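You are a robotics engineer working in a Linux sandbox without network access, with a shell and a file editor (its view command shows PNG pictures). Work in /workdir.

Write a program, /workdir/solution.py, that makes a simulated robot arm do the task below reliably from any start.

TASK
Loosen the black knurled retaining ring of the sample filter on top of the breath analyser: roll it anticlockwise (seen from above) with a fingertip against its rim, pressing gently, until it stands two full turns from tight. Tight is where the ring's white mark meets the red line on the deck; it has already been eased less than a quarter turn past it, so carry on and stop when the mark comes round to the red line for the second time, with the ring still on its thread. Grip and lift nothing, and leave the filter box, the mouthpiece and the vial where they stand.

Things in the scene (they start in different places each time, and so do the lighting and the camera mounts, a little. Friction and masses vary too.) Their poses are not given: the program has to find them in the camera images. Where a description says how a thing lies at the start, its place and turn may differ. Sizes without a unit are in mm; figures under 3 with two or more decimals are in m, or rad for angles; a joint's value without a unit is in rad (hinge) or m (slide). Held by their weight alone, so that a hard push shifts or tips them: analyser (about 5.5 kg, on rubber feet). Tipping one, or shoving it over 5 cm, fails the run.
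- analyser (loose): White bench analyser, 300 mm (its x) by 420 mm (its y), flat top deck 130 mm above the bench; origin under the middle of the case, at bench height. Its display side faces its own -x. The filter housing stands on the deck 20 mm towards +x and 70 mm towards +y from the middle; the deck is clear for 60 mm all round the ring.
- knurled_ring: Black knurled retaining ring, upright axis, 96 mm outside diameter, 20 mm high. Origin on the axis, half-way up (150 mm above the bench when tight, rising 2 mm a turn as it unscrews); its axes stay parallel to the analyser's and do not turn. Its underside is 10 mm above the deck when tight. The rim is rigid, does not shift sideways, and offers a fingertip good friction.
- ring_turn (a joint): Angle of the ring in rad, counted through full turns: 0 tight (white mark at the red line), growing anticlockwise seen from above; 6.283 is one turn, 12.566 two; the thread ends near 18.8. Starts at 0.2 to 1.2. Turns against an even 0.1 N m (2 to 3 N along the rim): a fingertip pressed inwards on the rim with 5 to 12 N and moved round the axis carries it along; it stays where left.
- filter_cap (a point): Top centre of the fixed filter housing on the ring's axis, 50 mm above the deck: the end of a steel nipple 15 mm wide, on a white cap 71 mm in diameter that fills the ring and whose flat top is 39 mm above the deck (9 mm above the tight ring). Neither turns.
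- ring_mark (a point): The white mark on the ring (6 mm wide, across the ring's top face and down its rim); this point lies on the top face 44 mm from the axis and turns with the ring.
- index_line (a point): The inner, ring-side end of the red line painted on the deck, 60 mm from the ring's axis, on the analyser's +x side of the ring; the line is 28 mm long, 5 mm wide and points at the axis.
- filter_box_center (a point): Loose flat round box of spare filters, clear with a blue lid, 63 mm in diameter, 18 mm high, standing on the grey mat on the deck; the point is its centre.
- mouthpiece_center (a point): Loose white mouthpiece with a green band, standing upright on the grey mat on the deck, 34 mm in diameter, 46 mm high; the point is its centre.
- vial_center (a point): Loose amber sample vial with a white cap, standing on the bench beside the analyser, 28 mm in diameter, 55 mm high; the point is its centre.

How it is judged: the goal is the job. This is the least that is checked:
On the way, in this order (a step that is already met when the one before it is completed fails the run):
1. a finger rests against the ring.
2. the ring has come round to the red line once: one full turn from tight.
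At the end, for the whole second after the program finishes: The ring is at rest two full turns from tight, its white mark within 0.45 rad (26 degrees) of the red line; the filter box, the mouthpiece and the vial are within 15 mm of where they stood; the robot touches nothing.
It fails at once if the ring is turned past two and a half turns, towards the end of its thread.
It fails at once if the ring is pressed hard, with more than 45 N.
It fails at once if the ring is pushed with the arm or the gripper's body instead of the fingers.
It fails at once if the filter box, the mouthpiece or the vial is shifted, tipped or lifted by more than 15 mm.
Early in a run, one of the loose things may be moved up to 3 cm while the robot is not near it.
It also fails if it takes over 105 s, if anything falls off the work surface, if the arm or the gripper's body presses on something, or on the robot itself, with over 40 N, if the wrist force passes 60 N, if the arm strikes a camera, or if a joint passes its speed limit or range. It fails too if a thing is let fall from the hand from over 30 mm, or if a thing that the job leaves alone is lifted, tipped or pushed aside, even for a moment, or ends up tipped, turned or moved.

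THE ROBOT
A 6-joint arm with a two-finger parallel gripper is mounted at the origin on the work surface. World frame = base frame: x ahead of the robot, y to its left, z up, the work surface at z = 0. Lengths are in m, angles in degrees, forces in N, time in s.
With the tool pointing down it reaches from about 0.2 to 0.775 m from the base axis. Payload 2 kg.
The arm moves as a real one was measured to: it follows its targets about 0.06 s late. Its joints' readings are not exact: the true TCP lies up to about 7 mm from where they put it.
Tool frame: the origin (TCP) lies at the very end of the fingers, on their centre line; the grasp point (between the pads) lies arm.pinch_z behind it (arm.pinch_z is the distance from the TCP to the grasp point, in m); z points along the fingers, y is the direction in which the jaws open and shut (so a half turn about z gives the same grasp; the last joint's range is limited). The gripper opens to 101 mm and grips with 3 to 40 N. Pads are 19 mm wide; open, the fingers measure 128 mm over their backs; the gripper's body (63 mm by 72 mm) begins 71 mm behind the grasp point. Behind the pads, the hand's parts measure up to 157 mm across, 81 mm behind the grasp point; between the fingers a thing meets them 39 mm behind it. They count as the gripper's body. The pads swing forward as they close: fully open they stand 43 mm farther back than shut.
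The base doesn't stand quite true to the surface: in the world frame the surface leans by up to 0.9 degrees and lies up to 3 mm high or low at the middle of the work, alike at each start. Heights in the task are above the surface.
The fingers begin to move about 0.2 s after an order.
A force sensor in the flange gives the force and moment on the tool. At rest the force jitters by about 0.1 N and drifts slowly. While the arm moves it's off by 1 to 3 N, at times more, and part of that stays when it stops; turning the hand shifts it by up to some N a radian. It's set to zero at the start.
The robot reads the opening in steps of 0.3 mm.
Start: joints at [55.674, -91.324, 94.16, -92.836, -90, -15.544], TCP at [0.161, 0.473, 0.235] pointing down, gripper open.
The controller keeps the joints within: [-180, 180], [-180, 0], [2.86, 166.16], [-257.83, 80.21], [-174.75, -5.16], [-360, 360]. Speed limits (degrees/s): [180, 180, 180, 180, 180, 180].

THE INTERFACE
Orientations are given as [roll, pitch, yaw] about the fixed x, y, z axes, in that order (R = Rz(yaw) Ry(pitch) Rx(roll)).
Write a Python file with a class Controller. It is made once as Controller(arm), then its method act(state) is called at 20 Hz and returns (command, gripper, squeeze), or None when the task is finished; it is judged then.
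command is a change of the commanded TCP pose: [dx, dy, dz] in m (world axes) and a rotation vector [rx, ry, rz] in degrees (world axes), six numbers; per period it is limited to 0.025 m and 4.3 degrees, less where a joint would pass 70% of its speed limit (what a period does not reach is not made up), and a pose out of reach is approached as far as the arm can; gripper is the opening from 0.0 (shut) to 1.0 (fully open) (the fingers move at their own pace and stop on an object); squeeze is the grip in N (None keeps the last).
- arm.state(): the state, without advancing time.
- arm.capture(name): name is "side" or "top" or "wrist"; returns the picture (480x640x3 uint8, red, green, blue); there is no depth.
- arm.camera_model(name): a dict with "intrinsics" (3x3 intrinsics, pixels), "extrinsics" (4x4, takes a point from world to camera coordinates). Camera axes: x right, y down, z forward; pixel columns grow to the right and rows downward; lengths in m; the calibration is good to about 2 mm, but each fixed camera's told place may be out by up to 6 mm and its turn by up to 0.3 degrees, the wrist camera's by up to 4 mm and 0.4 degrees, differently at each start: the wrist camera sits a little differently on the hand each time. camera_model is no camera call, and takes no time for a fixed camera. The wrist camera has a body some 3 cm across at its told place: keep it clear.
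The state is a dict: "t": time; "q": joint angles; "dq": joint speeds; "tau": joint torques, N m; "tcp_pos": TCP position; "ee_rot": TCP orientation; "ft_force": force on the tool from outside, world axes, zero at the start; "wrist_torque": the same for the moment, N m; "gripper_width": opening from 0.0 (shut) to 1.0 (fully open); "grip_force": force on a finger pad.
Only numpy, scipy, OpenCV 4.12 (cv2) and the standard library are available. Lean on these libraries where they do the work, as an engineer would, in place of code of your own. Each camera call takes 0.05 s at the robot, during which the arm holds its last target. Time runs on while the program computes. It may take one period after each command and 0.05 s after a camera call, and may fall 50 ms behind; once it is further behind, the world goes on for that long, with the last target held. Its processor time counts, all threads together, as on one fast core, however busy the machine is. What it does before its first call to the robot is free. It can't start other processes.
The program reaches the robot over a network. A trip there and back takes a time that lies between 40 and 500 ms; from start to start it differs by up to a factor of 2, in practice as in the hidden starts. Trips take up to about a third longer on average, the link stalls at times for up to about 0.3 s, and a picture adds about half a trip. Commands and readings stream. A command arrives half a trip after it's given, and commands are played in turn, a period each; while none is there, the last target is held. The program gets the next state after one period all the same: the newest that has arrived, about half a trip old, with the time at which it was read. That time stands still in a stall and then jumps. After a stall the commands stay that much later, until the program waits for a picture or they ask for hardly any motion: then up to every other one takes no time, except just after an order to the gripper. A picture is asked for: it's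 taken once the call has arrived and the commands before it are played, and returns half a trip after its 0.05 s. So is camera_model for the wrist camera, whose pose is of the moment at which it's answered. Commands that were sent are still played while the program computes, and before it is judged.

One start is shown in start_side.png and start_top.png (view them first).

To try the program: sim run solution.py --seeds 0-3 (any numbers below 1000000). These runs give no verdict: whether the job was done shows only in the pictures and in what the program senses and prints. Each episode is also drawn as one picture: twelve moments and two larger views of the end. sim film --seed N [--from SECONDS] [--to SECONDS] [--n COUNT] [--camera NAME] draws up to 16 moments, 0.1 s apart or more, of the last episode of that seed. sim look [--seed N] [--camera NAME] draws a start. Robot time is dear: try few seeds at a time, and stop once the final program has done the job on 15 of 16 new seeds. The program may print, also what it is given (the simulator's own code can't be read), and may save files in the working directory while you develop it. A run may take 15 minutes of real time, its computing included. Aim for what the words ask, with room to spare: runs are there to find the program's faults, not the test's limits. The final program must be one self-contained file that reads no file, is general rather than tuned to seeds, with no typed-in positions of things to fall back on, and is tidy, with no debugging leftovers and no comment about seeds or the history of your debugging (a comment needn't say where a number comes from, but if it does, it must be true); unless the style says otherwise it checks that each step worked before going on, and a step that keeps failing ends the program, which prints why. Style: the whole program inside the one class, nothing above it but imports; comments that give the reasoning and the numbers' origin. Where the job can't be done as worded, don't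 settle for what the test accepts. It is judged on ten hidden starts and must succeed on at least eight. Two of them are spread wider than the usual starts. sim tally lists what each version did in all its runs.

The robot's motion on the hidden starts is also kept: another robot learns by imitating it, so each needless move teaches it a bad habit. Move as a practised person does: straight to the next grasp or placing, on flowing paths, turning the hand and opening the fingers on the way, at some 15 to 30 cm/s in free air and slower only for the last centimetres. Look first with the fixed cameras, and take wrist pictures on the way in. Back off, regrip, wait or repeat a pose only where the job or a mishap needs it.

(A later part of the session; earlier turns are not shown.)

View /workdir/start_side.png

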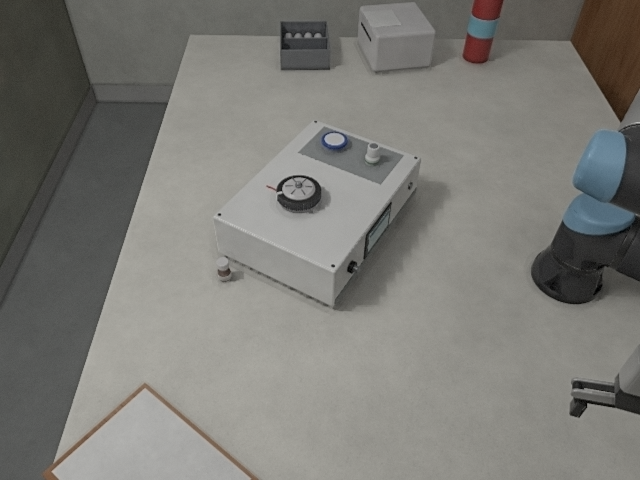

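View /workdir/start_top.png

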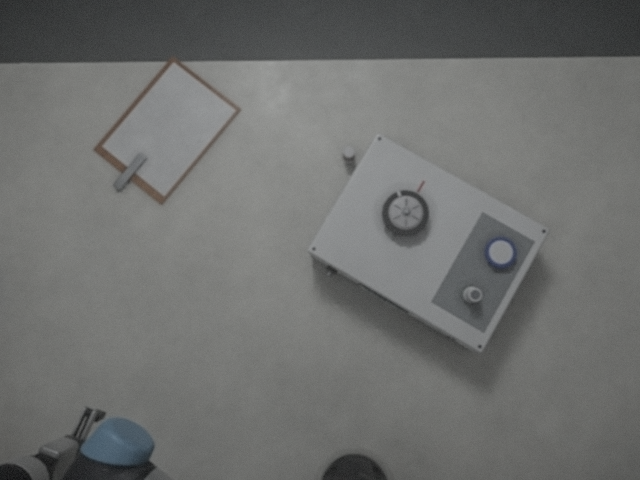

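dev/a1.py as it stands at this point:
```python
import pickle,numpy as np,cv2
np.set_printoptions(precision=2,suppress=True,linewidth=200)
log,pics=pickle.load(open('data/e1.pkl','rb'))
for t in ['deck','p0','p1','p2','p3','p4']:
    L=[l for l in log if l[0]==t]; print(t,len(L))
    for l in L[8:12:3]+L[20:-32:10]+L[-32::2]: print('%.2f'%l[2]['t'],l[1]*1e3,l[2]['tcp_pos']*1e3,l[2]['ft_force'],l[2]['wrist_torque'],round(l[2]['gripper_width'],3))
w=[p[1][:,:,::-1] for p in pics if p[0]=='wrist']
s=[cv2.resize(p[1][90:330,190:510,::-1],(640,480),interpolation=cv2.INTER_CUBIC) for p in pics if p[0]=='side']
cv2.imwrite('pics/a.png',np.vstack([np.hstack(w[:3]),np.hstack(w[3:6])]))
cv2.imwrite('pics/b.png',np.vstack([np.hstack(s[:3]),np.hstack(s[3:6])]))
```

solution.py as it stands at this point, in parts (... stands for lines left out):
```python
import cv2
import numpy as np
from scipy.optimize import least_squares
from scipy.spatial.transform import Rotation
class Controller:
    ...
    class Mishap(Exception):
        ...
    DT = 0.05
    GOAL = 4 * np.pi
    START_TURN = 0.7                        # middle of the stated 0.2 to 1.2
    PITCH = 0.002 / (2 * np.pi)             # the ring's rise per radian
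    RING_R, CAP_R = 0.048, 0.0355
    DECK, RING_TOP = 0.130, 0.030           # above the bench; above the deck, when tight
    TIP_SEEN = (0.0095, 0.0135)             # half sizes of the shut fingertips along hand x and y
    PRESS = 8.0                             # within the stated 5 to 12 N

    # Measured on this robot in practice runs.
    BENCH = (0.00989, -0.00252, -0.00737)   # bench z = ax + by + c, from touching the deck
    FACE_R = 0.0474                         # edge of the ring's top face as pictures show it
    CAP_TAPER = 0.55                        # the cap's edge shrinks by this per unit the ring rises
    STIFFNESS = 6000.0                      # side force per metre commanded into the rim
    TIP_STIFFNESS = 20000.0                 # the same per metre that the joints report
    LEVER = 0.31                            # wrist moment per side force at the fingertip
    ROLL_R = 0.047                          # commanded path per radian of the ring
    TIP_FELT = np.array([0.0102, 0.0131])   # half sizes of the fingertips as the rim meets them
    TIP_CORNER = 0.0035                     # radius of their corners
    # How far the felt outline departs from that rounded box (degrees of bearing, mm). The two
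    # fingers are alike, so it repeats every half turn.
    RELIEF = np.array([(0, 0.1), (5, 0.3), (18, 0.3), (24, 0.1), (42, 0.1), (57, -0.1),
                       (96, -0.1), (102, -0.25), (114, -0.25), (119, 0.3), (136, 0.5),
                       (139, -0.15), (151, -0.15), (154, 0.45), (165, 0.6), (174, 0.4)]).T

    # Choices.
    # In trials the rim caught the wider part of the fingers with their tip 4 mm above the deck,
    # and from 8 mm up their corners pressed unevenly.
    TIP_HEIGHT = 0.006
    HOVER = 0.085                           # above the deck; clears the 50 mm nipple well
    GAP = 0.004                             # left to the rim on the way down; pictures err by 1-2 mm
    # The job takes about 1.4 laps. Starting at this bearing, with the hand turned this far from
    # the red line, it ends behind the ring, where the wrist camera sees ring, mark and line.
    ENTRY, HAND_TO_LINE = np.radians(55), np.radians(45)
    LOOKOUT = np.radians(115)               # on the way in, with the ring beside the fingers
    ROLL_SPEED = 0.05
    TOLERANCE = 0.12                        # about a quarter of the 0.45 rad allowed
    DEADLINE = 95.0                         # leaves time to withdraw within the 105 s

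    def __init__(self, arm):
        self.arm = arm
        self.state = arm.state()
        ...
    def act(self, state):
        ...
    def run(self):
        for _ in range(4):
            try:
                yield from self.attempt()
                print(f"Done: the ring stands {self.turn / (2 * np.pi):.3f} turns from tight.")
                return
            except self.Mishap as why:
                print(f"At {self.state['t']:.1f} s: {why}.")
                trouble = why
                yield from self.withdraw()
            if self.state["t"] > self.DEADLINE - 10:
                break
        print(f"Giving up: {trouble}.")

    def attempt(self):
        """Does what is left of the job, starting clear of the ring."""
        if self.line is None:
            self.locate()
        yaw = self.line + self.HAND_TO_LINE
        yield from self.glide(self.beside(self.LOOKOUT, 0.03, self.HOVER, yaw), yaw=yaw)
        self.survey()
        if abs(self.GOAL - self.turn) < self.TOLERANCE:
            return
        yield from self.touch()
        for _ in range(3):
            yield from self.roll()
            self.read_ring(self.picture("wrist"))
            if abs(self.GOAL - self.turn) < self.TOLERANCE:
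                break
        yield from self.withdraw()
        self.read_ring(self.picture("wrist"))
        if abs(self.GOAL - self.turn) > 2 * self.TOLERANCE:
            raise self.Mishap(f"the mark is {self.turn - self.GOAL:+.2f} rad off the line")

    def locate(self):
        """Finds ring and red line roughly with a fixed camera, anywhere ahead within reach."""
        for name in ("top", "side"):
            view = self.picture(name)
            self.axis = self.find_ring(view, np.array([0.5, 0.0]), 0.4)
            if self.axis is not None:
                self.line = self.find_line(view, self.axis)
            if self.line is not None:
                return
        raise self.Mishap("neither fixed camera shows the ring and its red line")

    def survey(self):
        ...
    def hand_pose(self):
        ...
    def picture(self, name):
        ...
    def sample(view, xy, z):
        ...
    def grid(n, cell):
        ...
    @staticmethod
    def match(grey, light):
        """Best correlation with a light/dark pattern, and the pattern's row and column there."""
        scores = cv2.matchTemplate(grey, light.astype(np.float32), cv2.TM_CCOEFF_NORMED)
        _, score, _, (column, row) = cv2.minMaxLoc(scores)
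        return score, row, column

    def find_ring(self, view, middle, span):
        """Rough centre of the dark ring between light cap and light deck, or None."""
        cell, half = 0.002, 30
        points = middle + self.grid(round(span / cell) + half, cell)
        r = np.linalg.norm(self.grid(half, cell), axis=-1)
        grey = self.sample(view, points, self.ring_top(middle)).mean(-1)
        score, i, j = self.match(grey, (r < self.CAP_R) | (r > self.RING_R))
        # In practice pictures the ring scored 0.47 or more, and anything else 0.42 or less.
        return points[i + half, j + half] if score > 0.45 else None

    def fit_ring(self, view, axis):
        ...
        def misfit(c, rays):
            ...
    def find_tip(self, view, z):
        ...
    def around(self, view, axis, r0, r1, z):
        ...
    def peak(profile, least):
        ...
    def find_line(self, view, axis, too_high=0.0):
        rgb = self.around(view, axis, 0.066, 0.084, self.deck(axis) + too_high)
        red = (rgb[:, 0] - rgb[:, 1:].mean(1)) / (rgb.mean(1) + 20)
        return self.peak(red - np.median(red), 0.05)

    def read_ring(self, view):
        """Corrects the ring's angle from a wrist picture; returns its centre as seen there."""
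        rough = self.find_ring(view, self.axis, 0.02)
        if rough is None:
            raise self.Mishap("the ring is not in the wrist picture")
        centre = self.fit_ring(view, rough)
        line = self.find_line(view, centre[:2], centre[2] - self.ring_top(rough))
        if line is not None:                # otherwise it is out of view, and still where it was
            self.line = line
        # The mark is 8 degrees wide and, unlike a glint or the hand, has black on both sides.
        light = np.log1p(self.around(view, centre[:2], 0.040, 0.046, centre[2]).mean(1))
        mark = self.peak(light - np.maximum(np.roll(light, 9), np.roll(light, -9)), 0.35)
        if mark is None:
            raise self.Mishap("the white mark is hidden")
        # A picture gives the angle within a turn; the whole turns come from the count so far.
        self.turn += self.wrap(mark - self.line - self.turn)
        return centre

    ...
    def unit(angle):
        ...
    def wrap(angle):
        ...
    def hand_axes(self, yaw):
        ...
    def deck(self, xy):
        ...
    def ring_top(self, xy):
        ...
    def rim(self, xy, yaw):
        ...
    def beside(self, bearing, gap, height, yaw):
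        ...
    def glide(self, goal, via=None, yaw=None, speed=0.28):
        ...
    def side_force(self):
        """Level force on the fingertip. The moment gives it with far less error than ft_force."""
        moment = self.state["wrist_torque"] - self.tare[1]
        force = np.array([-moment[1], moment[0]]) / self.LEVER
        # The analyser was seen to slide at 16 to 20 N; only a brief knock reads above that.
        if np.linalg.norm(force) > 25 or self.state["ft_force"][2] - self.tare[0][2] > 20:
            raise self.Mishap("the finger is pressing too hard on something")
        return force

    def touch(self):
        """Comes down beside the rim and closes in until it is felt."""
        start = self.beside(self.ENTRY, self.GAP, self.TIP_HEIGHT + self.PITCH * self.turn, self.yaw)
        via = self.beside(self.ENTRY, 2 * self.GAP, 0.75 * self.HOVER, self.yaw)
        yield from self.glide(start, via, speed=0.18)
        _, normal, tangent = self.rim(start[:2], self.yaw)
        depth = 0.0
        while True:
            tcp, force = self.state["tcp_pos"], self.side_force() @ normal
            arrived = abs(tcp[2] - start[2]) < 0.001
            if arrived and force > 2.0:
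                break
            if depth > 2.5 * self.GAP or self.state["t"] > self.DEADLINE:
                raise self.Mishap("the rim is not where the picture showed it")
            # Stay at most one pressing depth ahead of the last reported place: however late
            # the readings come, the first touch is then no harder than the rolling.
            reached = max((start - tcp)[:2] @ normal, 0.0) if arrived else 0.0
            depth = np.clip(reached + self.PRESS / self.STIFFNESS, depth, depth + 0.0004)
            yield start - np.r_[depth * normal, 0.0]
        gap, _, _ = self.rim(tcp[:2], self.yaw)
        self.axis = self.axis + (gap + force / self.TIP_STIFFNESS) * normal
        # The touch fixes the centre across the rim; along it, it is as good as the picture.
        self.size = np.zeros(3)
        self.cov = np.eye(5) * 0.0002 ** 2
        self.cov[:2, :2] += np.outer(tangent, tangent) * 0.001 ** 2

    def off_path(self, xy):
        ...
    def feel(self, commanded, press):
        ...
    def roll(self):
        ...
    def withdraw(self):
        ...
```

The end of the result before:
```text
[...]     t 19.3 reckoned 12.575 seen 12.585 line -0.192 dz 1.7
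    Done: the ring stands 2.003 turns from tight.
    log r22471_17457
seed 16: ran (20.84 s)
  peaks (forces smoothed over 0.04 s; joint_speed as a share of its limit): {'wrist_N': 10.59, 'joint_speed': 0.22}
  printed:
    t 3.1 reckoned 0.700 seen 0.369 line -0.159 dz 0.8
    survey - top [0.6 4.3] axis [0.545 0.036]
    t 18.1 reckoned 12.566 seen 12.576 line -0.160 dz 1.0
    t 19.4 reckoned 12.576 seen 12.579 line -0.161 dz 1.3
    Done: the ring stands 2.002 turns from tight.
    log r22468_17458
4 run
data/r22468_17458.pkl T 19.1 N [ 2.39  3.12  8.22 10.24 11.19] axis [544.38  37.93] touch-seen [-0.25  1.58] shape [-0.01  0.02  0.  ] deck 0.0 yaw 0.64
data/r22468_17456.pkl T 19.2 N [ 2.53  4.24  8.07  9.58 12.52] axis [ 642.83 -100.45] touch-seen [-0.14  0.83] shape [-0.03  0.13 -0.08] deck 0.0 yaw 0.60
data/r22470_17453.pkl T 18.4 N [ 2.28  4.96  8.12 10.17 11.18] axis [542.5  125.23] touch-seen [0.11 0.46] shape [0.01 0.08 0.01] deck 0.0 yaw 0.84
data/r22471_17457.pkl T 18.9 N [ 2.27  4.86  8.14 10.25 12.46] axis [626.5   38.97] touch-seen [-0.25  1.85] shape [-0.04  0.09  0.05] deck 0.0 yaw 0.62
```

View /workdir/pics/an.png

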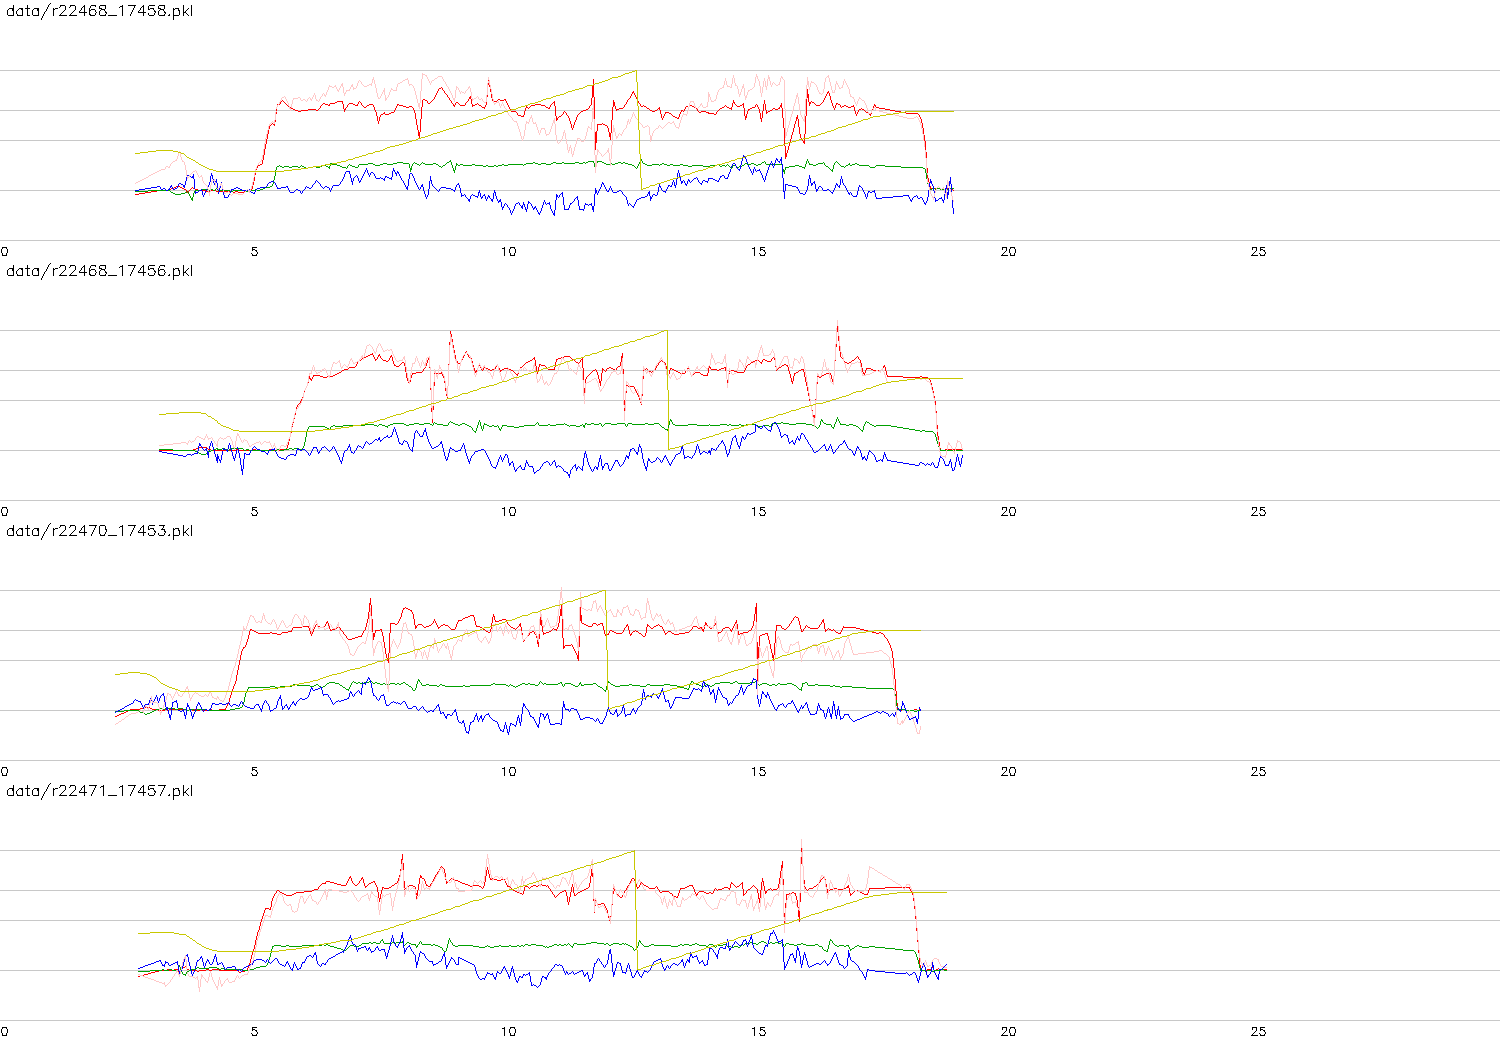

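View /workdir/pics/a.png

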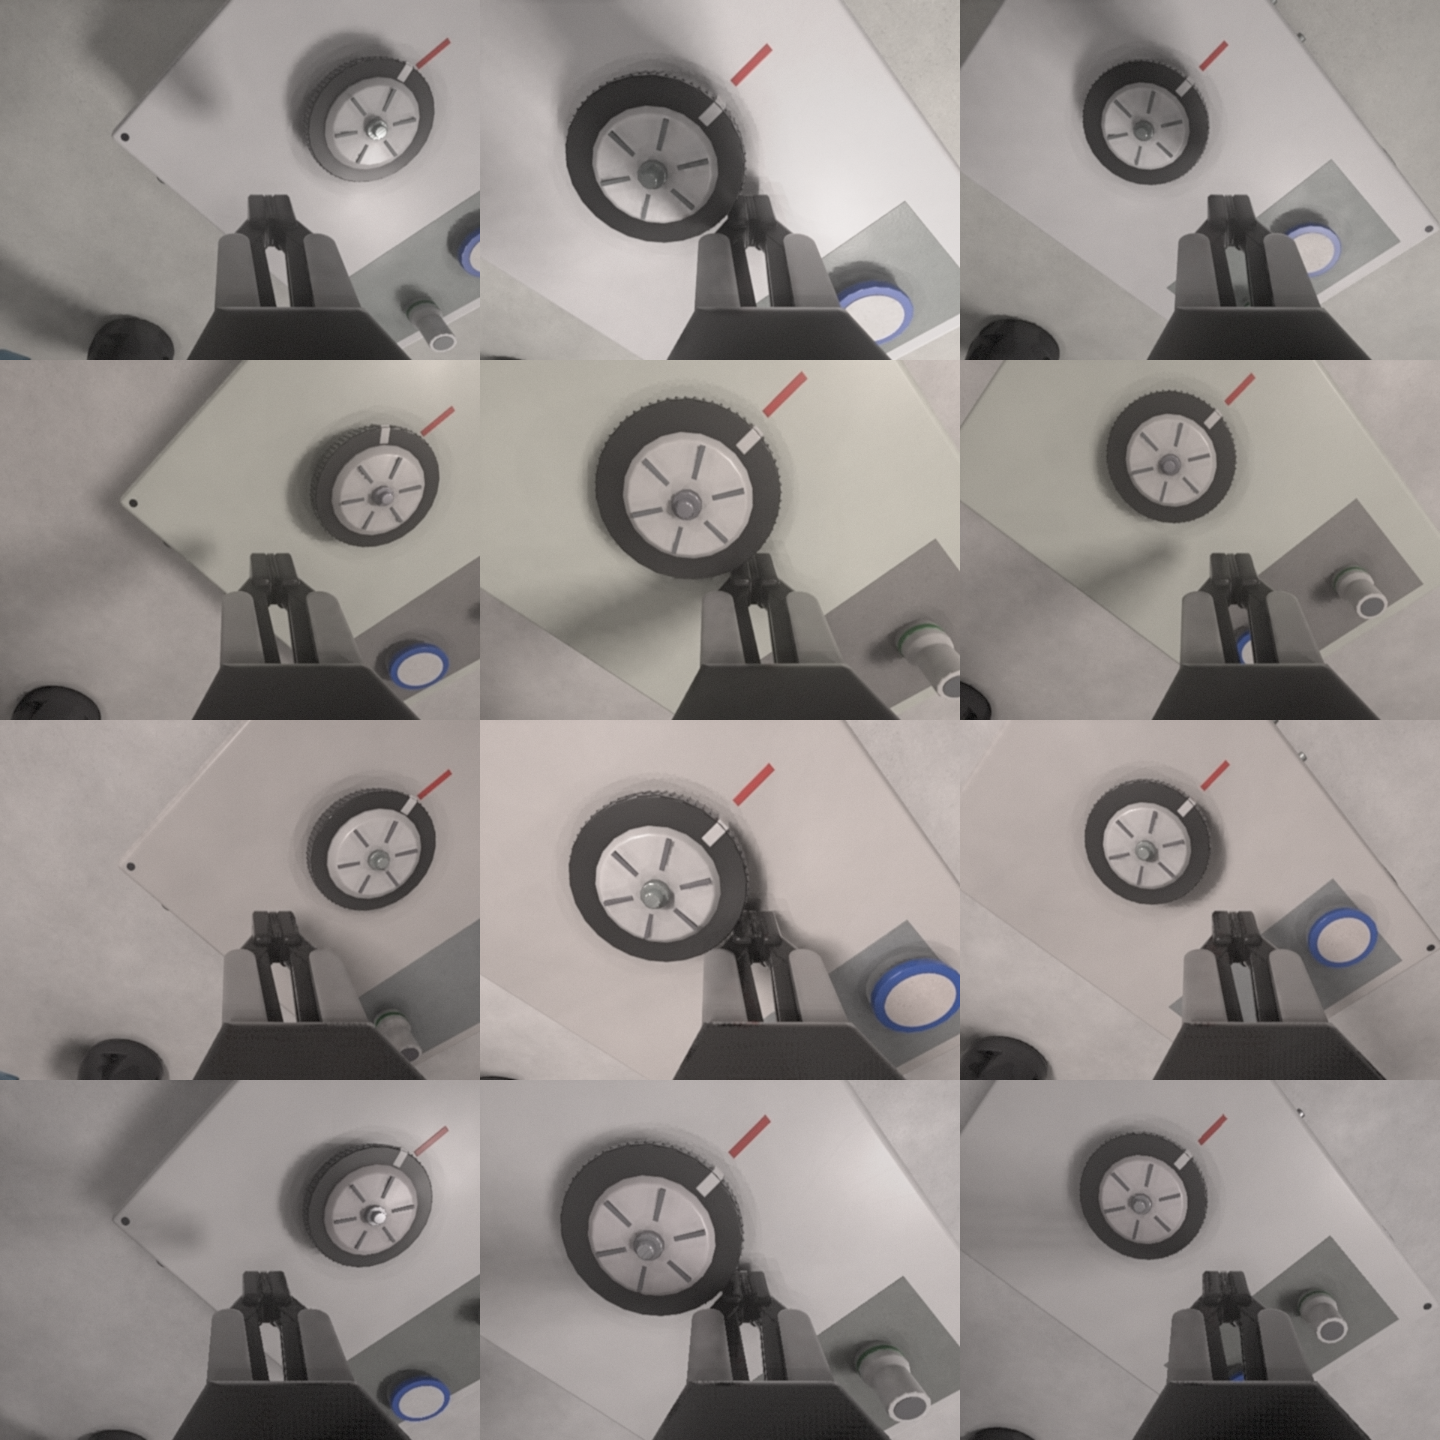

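```bash
cd /workdir; sed -i 's/2 \* self.GAP, 0.75 \* self.HOVER/2 * self.GAP, self.HOVER/' solution.py; python3 dev/mk.py
cat > dev/margins.py <<'E'
import sys; sys.path.insert(0,'.')
from solution import *
import solution,pickle,glob
class C(Controller):
    def __init__(s): s.o=[]
    def match(s,g,l): r=Controller.match(g,l); s.o.append('m%.2f'%r[0]); return r
    def peak(s,p,l): s.o.append('p%.2f/%.2f'%(p.max(),np.roll(p,-p.argmax())[15:-15].max())); return Controller.peak(p,l)
ls=solution.least_squares
def ls2(*a,**k):
    f=ls(*a,**k); c.inl=np.mean(abs(f.fun)<.001); return f
solution.least_squares=ls2
for f in sorted(sum([glob.glob(a) for a in sys.argv[1:]],[])):
    L,P=pickle.load(open(f,'rb'));c=C()
    for k,p in enumerate(P):
        v=dict(p[1]);v['image']=v['image'].astype(np.float32);c.turn=float(p[4]['turn'])
        if p[0]!='wrist': a=c.find_ring(v,np.array([.5,0]),.4); c.find_line(v,a)
        else:
            c.axis=p[4]['axis'];c.line=float(p[4]['line']);c.yaw=float(p[4]['yaw']);c.pos=p[2]['tcp_pos']
            try:
                x=c.read_ring(v); c.o.append('i%.2f'%c.inl)
                if k==1: c.find_tip(v,c.pos[2]+x[2]-c.ring_top(x[:2]))
            except c.Mishap as e: c.o.append('FAIL')
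        c.o.append('|')
    print(*c.o)
E
python3 dev/margins.py 'data/r*' 'old/r223*'
cat dev/logged.py - > dev/stress.py <<'E'
_D=Controller
class Controller(_D):
    def locate(s):
        super().locate()
        k=int(open('/workdir/dev/case').read())
        a=s.line+np.pi/4+k*np.pi/2+.5
        s.axis=s.axis+.033*s.unit(a); s.ROLL_R=[.044,.050,.040,.047][k]; print('case',k)
        if k==3: s.find_tip=lambda v,z,f=s.find_tip: f(v,z)+[.002,-.002]
E
for k in 0 1 2 3; do echo $k > dev/case; sim run dev/stress.py --seeds $((17+k)) | grep -v drawn; done;  python3 dev/an.py 4
```

```text
m0.67 p0.13/0.00 | m0.68 p0.43/0.00 p0.74/0.02 i0.99 m0.95 | m0.66 p0.50/0.00 p0.85/0.03 i0.98 | m0.79 p0.50/0.00 p0.84/0.03 i1.00 |
m0.80 p0.13/0.00 | m0.55 p0.47/0.00 p0.85/0.02 i0.97 m0.95 | m0.64 p0.54/0.00 p0.85/0.04 i0.98 | m0.71 p0.52/0.00 p0.88/0.03 i0.99 |
m0.76 p0.13/0.00 | m0.84 p0.65/0.00 p1.04/0.03 i0.99 m0.94 | m0.69 p0.64/0.00 p1.01/0.02 i0.95 | m0.76 p0.60/0.00 p1.00/0.03 i0.97 |
m0.73 p0.09/0.00 | m0.58 p0.22/0.00 p0.50/0.03 i0.97 m0.95 | m0.69 p0.51/0.01 p0.91/0.05 i0.95 | m0.79 p0.50/0.00 p0.89/0.03 i0.99 |
m0.78 p0.12/0.00 | m0.77 p0.50/0.00 p1.00/0.04 i0.99 m0.94 | m0.67 p0.57/0.00 p1.00/0.09 i0.88 | m0.76 p0.52/0.00 p0.97/0.05 i0.99 |
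m0.81 p0.11/0.00 | m0.58 p0.52/0.00 p0.99/0.03 i0.99 m0.95 | m0.65 p0.63/0.00 p1.08/0.06 i0.98 | m0.59 p0.53/0.00 p0.89/0.04 i0.99 | m0.58 p0.53/0.00 p0.87/0.04 i0.99 | m0.17 FAIL | m0.59 p0.53/0.00 p0.92/0.04 i0.99 |
m0.81 p0.11/0.00 | m0.75 p0.56/0.00 p0.99/0.05 i0.99 m0.96 | m0.54 p0.64/0.00 p0.98/0.02 i0.98 | m0.72 p0.57/0.00 p1.08/0.05 i0.99 | m0.38 FAIL | m0.72 p0.56/0.00 p1.08/0.04 i0.98 |
m0.81 p0.10/0.00 | m0.69 p0.59/0.00 p1.17/0.02 i0.97 m0.95 | m0.55 p0.55/0.00 p1.04/0.09 i0.96 | m0.67 p0.59/0.00 p1.20/0.03 i0.98 | m0.30 FAIL | m0.67 p0.60/0.00 p1.20/0.03 i0.99 |
seed 17: ran (21.57 s)
  peaks (forces smoothed over 0.04 s; joint_speed as a share of its limit): {'wrist_N': 10.82, 'joint_speed': 0.21}
  printed:
    case 0
    t 3.2 reckoned 0.700 seen 0.816 line -0.125 dz 1.8
    survey - top [ -9.9 -36.5] axis [ 0.601 -0.014]
    t 17.0 reckoned 12.566 seen 11.793 line -0.125 dz 1.6
    t 18.9 reckoned 12.566 seen 12.531 line -0.120 dz 0.8
    t 20.2 reckoned 12.531 seen 12.536 line -0.119 dz 1.3
    Done: the ring stands 1.995 turns from tight.
    log r22527_20528
1 run
seed 18: ran (23.48 s)
  peaks (forces smoothed over 0.04 s; joint_speed as a share of its limit): {'wrist_N': 14.76, 'joint_speed': 0.18}
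  printed:
    case 1
    t 3.2 reckoned 0.700 seen 0.854 line -0.571 dz 2.2
    survey - top [ 16.5 -28.9] axis [0.633 0.132]
    t 18.6 reckoned 12.566 seen 13.395 line -0.591 dz 0.4
    t 20.7 reckoned 12.566 seen 12.530 line -0.591 dz 1.6
    t 22.1 reckoned 12.530 seen 12.519 line -0.590 dz 1.8
    Done: the ring stands 1.992 turns from tight.
    log r22550_21285
1 run
seed 19: ran (31.84 s)
  peaks (forces smoothed over 0.04 s; joint_speed as a share of its limit): {'wrist_N': 11.87, 'joint_speed': 0.21}
  printed:
    case 2
    t 2.7 reckoned 0.700 seen 0.647 line -0.202 dz -0.8
    survey - top [ 8.7 23.1] axis [0.491 0.181]
    At 15.8 s: the white mark is hidden.
    t 17.8 reckoned 12.566 seen 10.813 line -0.217 dz 2.0
    survey - top [-1.2  0.5] axis [0.489 0.184]
    At 22.9 s: the ring is not in the wrist picture.
    t 24.8 reckoned 12.566 seen 12.261 line -0.209 dz 0.5
    survey - top [-0.5 -0.6] axis [0.489 0.183]
    At 28.5 s: the ring is not in the wrist picture.
    t 30.4 reckoned 12.566 seen 12.519 line -0.207 dz 0.1
    survey - top [-0.4 -1.3] axis [0.489 0.182]
    Done: the ring stands 1.992 turns from tight.
    log r22579_22290
1 run
seed 20: ran (22.99 s)
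  peaks (forces smoothed over 0.04 s; joint_speed as a share of its limit): {'wrist_N': 11.73, 'joint_speed': 0.2}
  printed:
    case 3
    t 3.4 reckoned 0.700 seen 0.204 line -0.264 dz 0.0
    At 3.4 s: the fingertip is unclear in the wrist picture.
    t 4.3 reckoned 0.204 seen 0.205 line -0.263 dz -1.2
    survey - top [-3.4  4. ] axis [0.599 0.041]
    t 20.2 reckoned 12.566 seen 12.542 line -0.263 dz 0.4
    t 21.6 reckoned 12.542 seen 12.556 line -0.263 dz 0.6
    Done: the ring stands 1.998 turns from tight.
    log r22597_23548
1 run
data/r22527_20528.pkl T 19.8 N [ 2.34  4.8   7.96 10.11 13.02] axis [601.45 -12.71] touch-seen [0.8  1.29] shape [-0.03  0.09 -0.04] deck 0.0 yaw 0.68
data/r22550_21285.pkl T 21.6 N [ 3.37  5.54  7.83 12.09 14.32] axis [633.07 133.84] touch-seen [0.24 1.79] shape [-0.14 -0.04  0.4 ] deck 0.0 yaw 0.21
data/r22579_22290.pkl T 30.1 N [ 2.43  3.97  7.96 10.84 11.83] axis [489.1  183.38] touch-seen [-0.    0.61] shape [-0.03  0.04 -0.01] deck 0.0 yaw 0.57
data/r22597_23548.pkl T 21.2 N [ 2.04  4.98  7.88 10.37 11.26] axis [601.54  39.55] touch-seen [ 2.57 -1.67] shape [-0.03 -0.01  0.09] deck 0.0 yaw 0.52
```

```bash
cd /workdir; python3 dev/margins.py 'data/r225*'; python3 - <<'E'
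s=open('solution.py').read()
def rep(a,b):
    global s
    assert s.count(a)==1,a
    s=s.replace(a,b)
rep("def find_ring(self, view, middle, span):","def find_ring(self, view, middle, span, least=0.3):")
rep('''        # In practice pictures the ring scored 0.47 or more, and anything else 0.42 or less.
        return points[i + half, j + half] if score > 0.45 else None''','''        return points[i + half, j + half] if score > least else None''')
rep('''"""Rough centre of the dark ring between light cap and light deck, or None."""''','''"""Rough centre of the dark ring between light cap and light deck, or None.

        The default least score is lenient, for wrist pictures: fit_ring() checks those closely.
        """''')
rep('''            self.axis = self.find_ring(view, np.array([0.5, 0.0]), 0.4)
''','''            # In practice pictures the ring scored 0.47 or more, anything else 0.42 or less.
            self.axis = self.find_ring(view, np.array([0.5, 0.0]), 0.4, least=0.45)
''')
rep("return self.peak(red - np.median(red), 0.05)","return self.peak(red - np.median(red), 0.035)   # the line gives about 0.1 or more")
rep("black on both sides.\n","black on both sides.\n        # It stands out by 0.5 or more in log brightness, the rest of the ring by about 0.1.\n")
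rep("np.roll(light, -9)), 0.35)","np.roll(light, -9)), 0.25)")
rep("GAP = 0.004 ","GAP = 0.005 ")
rep('''    # In trials the rim caught the wider part of the fingers with their tip 4 mm above the deck,
    # and from 8 mm up their corners pressed unevenly.
''','''    # Measured: with the tip 4 mm above the deck the fingers feel wider, so a part farther up is
    # touching; from 8 mm up their corners press unevenly.
''')
rep("        # The analyser was seen to slide at 16 to 20 N; only a brief knock reads above that.\n","        # Far above anything that rolling needs, and about half of the 45 N the ring may take.\n")
rep("    BENCH = (0.00989, -0.00252, -0.00737)   # bench z = ax + by + c, from touching the deck\n","""    # The bench as the joints report it, z = ax + by + c. The task says that its lean is alike at
    # each start, and nine touches of the deck fit this plane within 0.1 mm.
    BENCH = (0.00989, -0.00252, -0.00737)
""")
open('solution.py','w').write(s)
E
awk 'length>100' solution.py; sim run solution.py --seeds 100-107 | grep -v drawn
```

```text
m0.81 p0.12/0.00 | m0.26 FAIL | m0.62 p0.50/0.00 p1.17/0.04 i0.95 | m0.64 p0.75/0.00 p1.10/0.06 i0.94 | m0.73 p0.69/0.00 p1.09/0.06 i1.00 |
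m0.83 p0.11/0.00 | m0.33 FAIL | m0.57 p0.59/0.01 p1.10/0.07 i0.89 | m0.59 p0.57/0.00 p1.03/0.07 i0.96 | m0.78 p0.55/0.00 p1.04/0.04 i1.00 |
m0.80 p0.10/0.00 | m0.56 p0.56/0.00 p1.00/0.02 i0.98 m0.96 | m0.47 p0.60/0.01 p0.33/0.03 FAIL | m0.58 p0.49/0.00 p0.37/0.03 i0.99 | m0.37 FAIL | m0.57 p0.51/0.00 p0.70/0.02 i0.99 | m0.25 FAIL | m0.57 p0.50/0.00 p0.77/0.02 i0.99 |
m0.80 p0.13/0.00 | m0.29 FAIL | m0.71 p0.65/0.00 p1.25/0.04 i0.95 | m0.58 p0.54/0.00 p0.90/0.06 i0.93 | m0.71 p0.48/0.00 p1.03/0.03 i0.98 |
    GAP = 0.005                             # left to the rim on the way down; pictures err by 1-2 mm
        return self.sample(view, axis + spokes[:, None] * np.linspace(r0, r1, 8)[:, None], z).mean(1)
        n = int((max(length / speed, abs(spin) / 1.0) + ramp) / self.DT)    # spin at 1 rad/s at most
        start = self.beside(self.ENTRY, self.GAP, self.TIP_HEIGHT + self.PITCH * self.turn, self.yaw)
seed 100: ran (20.77 s)
  peaks (forces smoothed over 0.04 s; joint_speed as a share of its limit): {'wrist_N': 13.13, 'joint_speed': 0.2}
  printed:
    Done: the ring stands 2.007 turns from tight.
seed 101: ran (20.9 s)
  peaks (forces smoothed over 0.04 s; joint_speed as a share of its limit): {'wrist_N': 11.26, 'joint_speed': 0.23}
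  printed:
    Done: the ring stands 2.001 turns from tight.
seed 102: ran (20.38 s)
  peaks (forces smoothed over 0.04 s; joint_speed as a share of its limit): {'wrist_N': 12.81, 'joint_speed': 0.21}
  printed:
    Done: the ring stands 2.007 turns from tight.
seed 103: ran (21.08 s)
  peaks (forces smoothed over 0.04 s; joint_speed as a share of its limit): {'wrist_N': 10.7, 'joint_speed': 0.26}
  printed:
    Done: the ring stands 2.004 turns from tight.
seed 104: ran (20.12 s)
  peaks (forces smoothed over 0.04 s; joint_speed as a share of its limit): {'wrist_N': 12.93, 'joint_speed': 0.19}
  printed:
    Done: the ring stands 2.009 turns from tight.
seed 105: ran (20.39 s)
  peaks (forces smoothed over 0.04 s; joint_speed as a share of its limit): {'wrist_N': 11.78, 'joint_speed': 0.18}
  printed:
    Done: the ring stands 2.002 turns from tight.
seed 106: ran (21.45 s)
  peaks (forces smoothed over 0.04 s; joint_speed as a share of its limit): {'wrist_N': 10.91, 'joint_speed': 0.22}
  printed:
    Done: the ring stands 1.998 turns from tight.
seed 107: ran (21.8 s)
  peaks (forces smoothed over 0.04 s; joint_speed as a share of its limit): {'wrist_N': 10.5, 'joint_speed': 0.22}
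  printed:
    Done: the ring stands 2.015 turns from tight.
8 run
```

```bash
cd /workdir; python3 - <<'E'
import pickle,glob,cv2,numpy as np
L,P=pickle.load(open(glob.glob('data/r22579*')[0],'rb'))
cv2.imwrite('pics/a.png',np.hstack([p[1]['image'][:,:,::-1] for p in P[1:4]]))
E
ls -t pics | head -9
```

View /workdir/pics/a.png

```text
a.png
film_49_107.png
film_49_106.png
film_49_105.png
film_49_104.png
film_49_103.png
film_49_102.png
film_49_101.png
film_49_100.png
```

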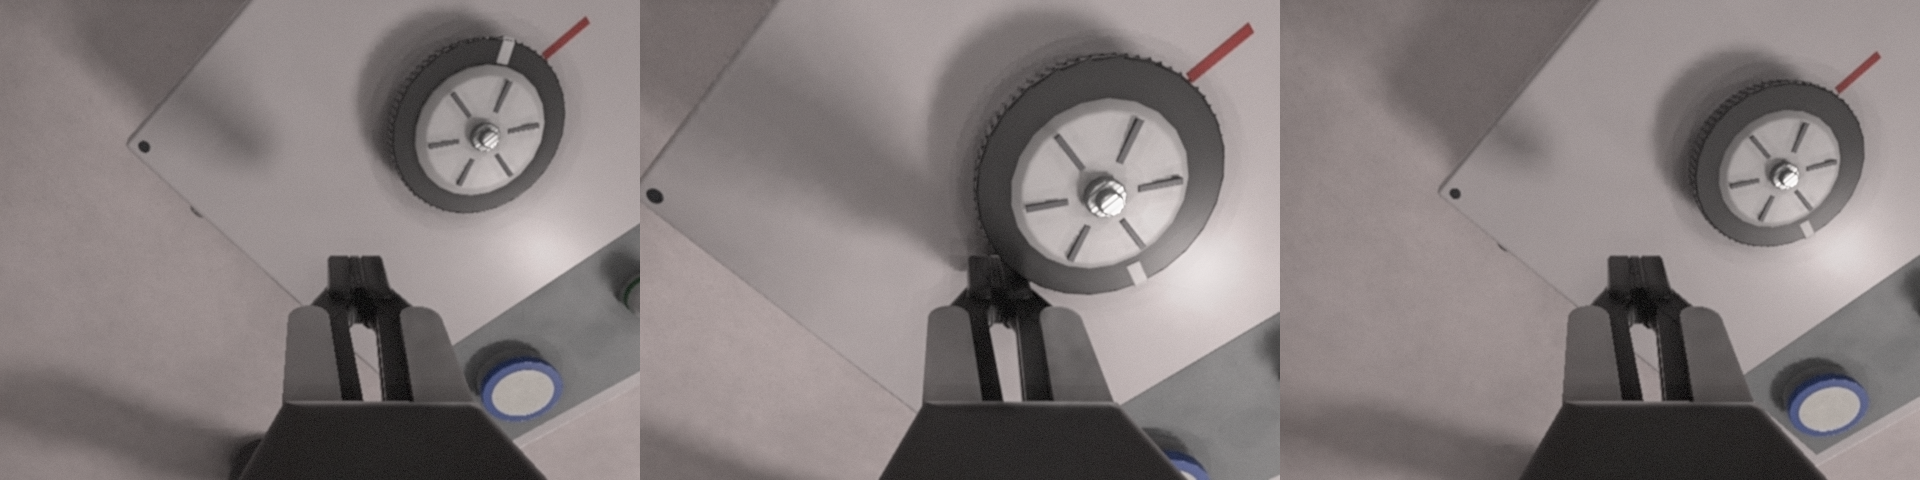

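```bash
cd /workdir; python3 - <<'E'
s=open('solution.py').read()
def rep(a,b):
    global s
    assert s.count(a)==1,a
    s=s.replace(a,b)
rep("        # It stands out by 0.5 or more in log brightness, the rest of the ring by about 0.1.\n","        # In log brightness it stands out by about 1, in glare by 0.3; the rest by under 0.1.\n")
rep("np.roll(light, -9)), 0.25)","np.roll(light, -9)), 0.16)")
rep("    LOOKOUT = np.radians(115)               # on the way in, with the ring beside the fingers\n","""    # Bearing of the wrist picture on the way in, with the ring beside the fingers. There is one
    # for each attempt, so that a glare that spoilt one picture falls elsewhere in the next.
    LOOKOUTS = np.radians([115, 100, 130, 115])
""")
rep("for _ in range(4):\n            try:\n                yield from self.attempt()","for lookout in self.LOOKOUTS:\n            try:\n                yield from self.attempt(lookout)")
rep("def attempt(self):","def attempt(self, lookout):")
rep("self.beside(self.LOOKOUT,","self.beside(lookout,")
rep("# left to the rim on the way down; pictures err by 1-2 mm","# to the rim on the way down; pictures err by 1-2 mm")
rep("        return self.sample(view, axis + spokes[:, None] * np.linspace(r0, r1, 8)[:, None], z).mean(1)","        points = axis + spokes[:, None] * np.linspace(r0, r1, 8)[:, None]\n        return self.sample(view, points, z).mean(1)")
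rep("/ self.DT)    # spin at 1 rad/s at most","/ self.DT)    # spin: up to 1 rad/s")
rep("        start = self.beside(self.ENTRY, self.GAP, self.TIP_HEIGHT + self.PITCH * self.turn, self.yaw)","        height = self.TIP_HEIGHT + self.PITCH * self.turn\n        start = self.beside(self.ENTRY, self.GAP, height, self.yaw)")
open('solution.py','w').write(s)
E
awk 'length>100' solution.py; sim run solution.py --seeds 200-207 | grep -v 'drawn\|printed'; sim run solution.py --seeds 208-215 | grep -v 'drawn\|printed'; sim tally | tail -4
python3 - <<'E'
import glob,cv2,numpy as np
fs=sorted(glob.glob('pics/film_*_2[01][0-9].png')); print(fs[0],len(fs))
ims=[cv2.resize(cv2.imread(f)[675:,:600],(440,330),interpolation=cv2.INTER_AREA) for f in fs]
cv2.imwrite('pics/a.png',np.vstack([np.hstack(ims[i:i+4]) for i in range(0,16,4)]))
cv2.imwrite('pics/b.png',cv2.imread(fs[3]))
E
```

View /workdir/pics/a.png

View /workdir/pics/b.png

```text
seed 200: ran (21.01 s)
  peaks (forces smoothed over 0.04 s; joint_speed as a share of its limit): {'wrist_N': 10.49, 'joint_speed': 0.21}
    Done: the ring stands 2.008 turns from tight.
seed 201: ran (20.89 s)
  peaks (forces smoothed over 0.04 s; joint_speed as a share of its limit): {'wrist_N': 10.11, 'joint_speed': 0.25}
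    Done: the ring stands 1.998 turns from tight.
seed 202: ran (21.56 s)
  peaks (forces smoothed over 0.04 s; joint_speed as a share of its limit): {'wrist_N': 10.09, 'joint_speed': 0.2}
    Done: the ring stands 2.008 turns from tight.
seed 203: ran (21.79 s)
  peaks (forces smoothed over 0.04 s; joint_speed as a share of its limit): {'wrist_N': 10.25, 'joint_speed': 0.22}
    Done: the ring stands 2.002 turns from tight.
seed 204: ran (20.87 s)
  peaks (forces smoothed over 0.04 s; joint_speed as a share of its limit): {'wrist_N': 10.83, 'joint_speed': 0.19}
    Done: the ring stands 2.003 turns from tight.
seed 205: ran (21.29 s)
  peaks (forces smoothed over 0.04 s; joint_speed as a share of its limit): {'wrist_N': 11.66, 'joint_speed': 0.21}
    Done: the ring stands 2.001 turns from tight.
seed 206: ran (21.36 s)
  peaks (forces smoothed over 0.04 s; joint_speed as a share of its limit): {'wrist_N': 11.53, 'joint_speed': 0.21}
    Done: the ring stands 2.001 turns from tight.
seed 207: ran (20.78 s)
  peaks (forces smoothed over 0.04 s; joint_speed as a share of its limit): {'wrist_N': 10.22, 'joint_speed': 0.25}
    Done: the ring stands 1.997 turns from tight.
8 run
seed 208: ran (21.32 s)
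  peaks (forces smoothed over 0.04 s; joint_speed as a share of its limit): {'wrist_N': 9.99, 'joint_speed': 0.22}
    Done: the ring stands 2.007 turns from tight.
seed 209: ran (21.61 s)
  peaks (forces smoothed over 0.04 s; joint_speed as a share of its limit): {'wrist_N': 11.63, 'joint_speed': 0.21}
    Done: the ring stands 2.006 turns from tight.
seed 210: ran (21.2 s)
  peaks (forces smoothed over 0.04 s; joint_speed as a share of its limit): {'wrist_N': 10.6, 'joint_speed': 0.23}
    Done: the ring stands 2.007 turns from tight.
seed 211: ran (20.44 s)
  peaks (forces smoothed over 0.04 s; joint_speed as a share of its limit): {'wrist_N': 10.61, 'joint_speed': 0.23}
    Done: the ring stands 1.998 turns from tight.
seed 212: ran (20.46 s)
  peaks (forces smoothed over 0.04 s; joint_speed as a share of its limit): {'wrist_N': 10.19, 'joint_speed': 0.23}
    Done: the ring stands 1.997 turns from tight.
seed 213: ran (21.44 s)
  peaks (forces smoothed over 0.04 s; joint_speed as a share of its limit): {'wrist_N': 11.66, 'joint_speed': 0.2}
    Done: the ring stands 2.005 turns from tight.
seed 214: ran (20.52 s)
  peaks (forces smoothed over 0.04 s; joint_speed as a share of its limit): {'wrist_N': 10.1, 'joint_speed': 0.2}
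    Done: the ring stands 2.009 turns from tight.
seed 215: ran (21.86 s)
  peaks (forces smoothed over 0.04 s; joint_speed as a share of its limit): {'wrist_N': 10.2, 'joint_speed': 0.25}
    Done: the ring stands 1.998 turns from tight.
8 run
version 9, dev/logged.py: 4 runs, on seeds 13-16; peak wrist force 11 N, highest fall 0 mm, largest shift of a thing to be left alone 0 mm
version 10, dev/stress.py: 4 runs, on seeds 17-20; peak wrist force 15 N, highest fall 0 mm, largest shift of a thing to be left alone 0 mm
version 11, solution.py: 8 runs, on seeds 100-107; peak wrist force 13 N, highest fall 0 mm, largest shift of a thing to be left alone 0 mm
version 12, solution.py as it stands: 16 runs, on seeds 200-215; peak wrist force 12 N, highest fall 0 mm, largest shift of a thing to be left alone 0 mm
pics/film_57_200.png 16
```

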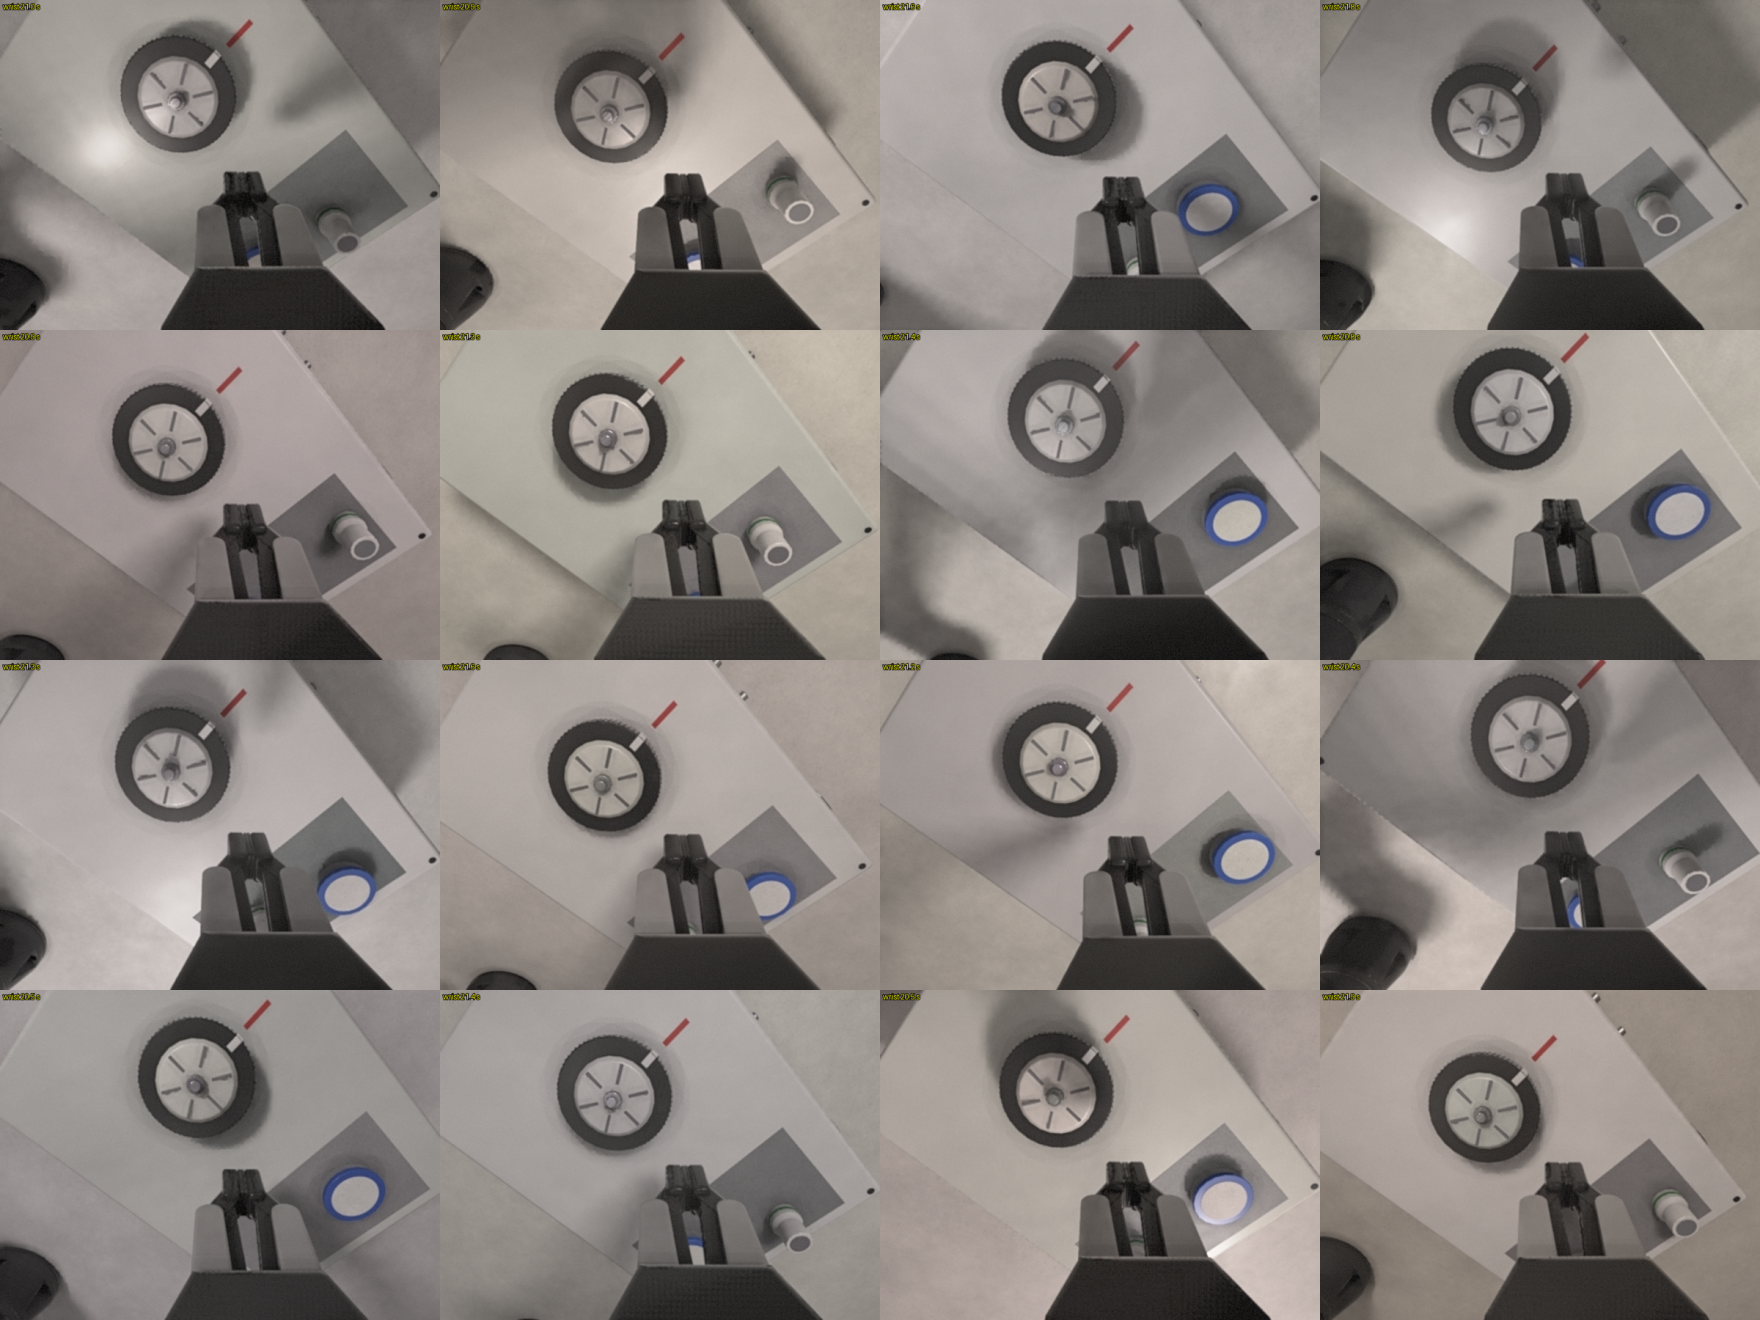

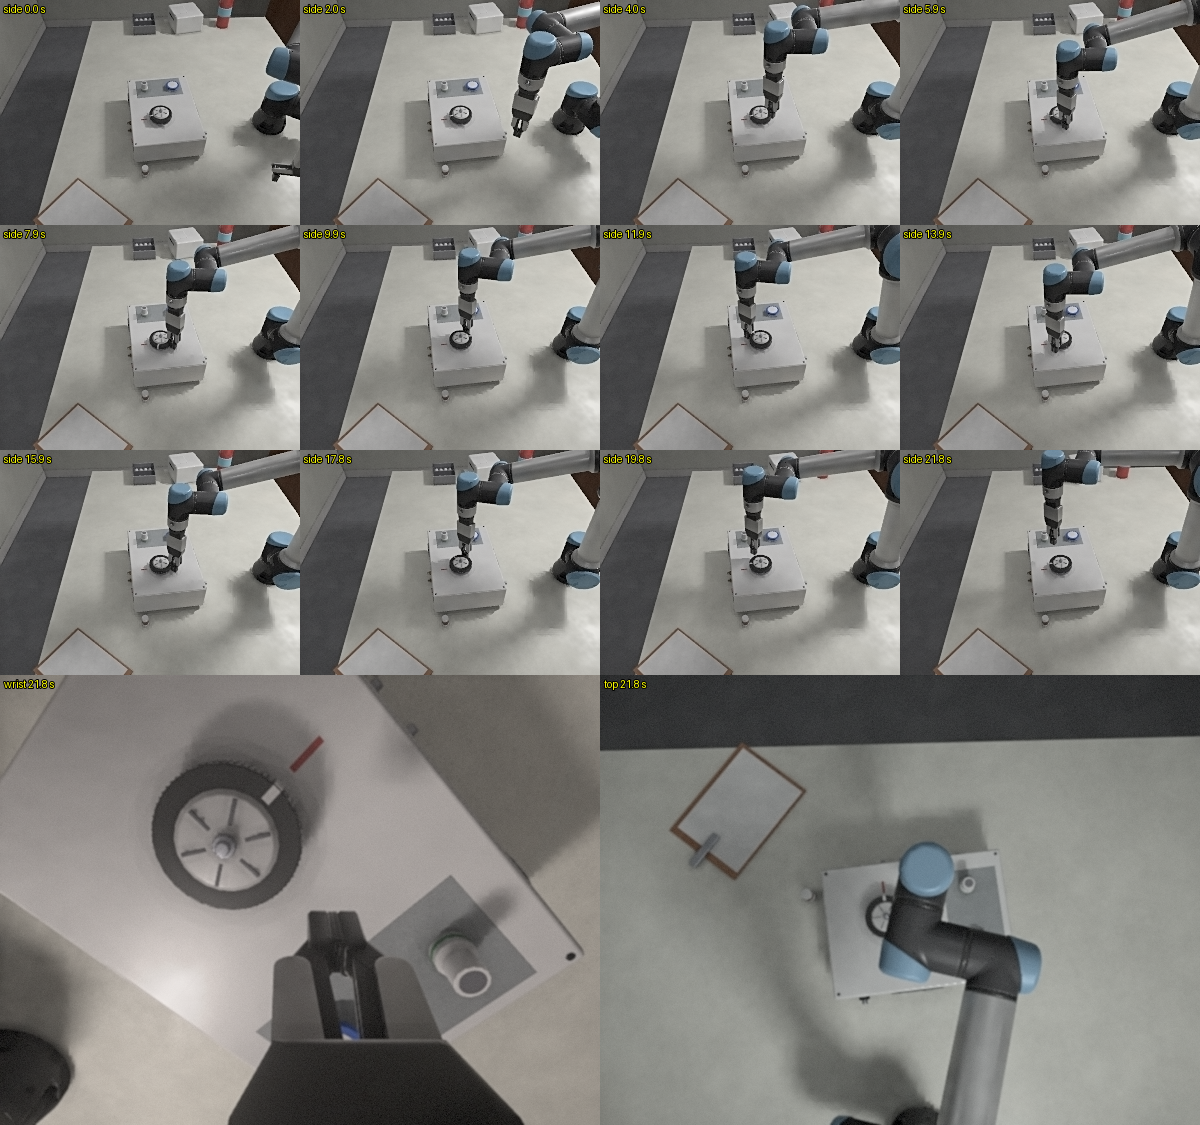

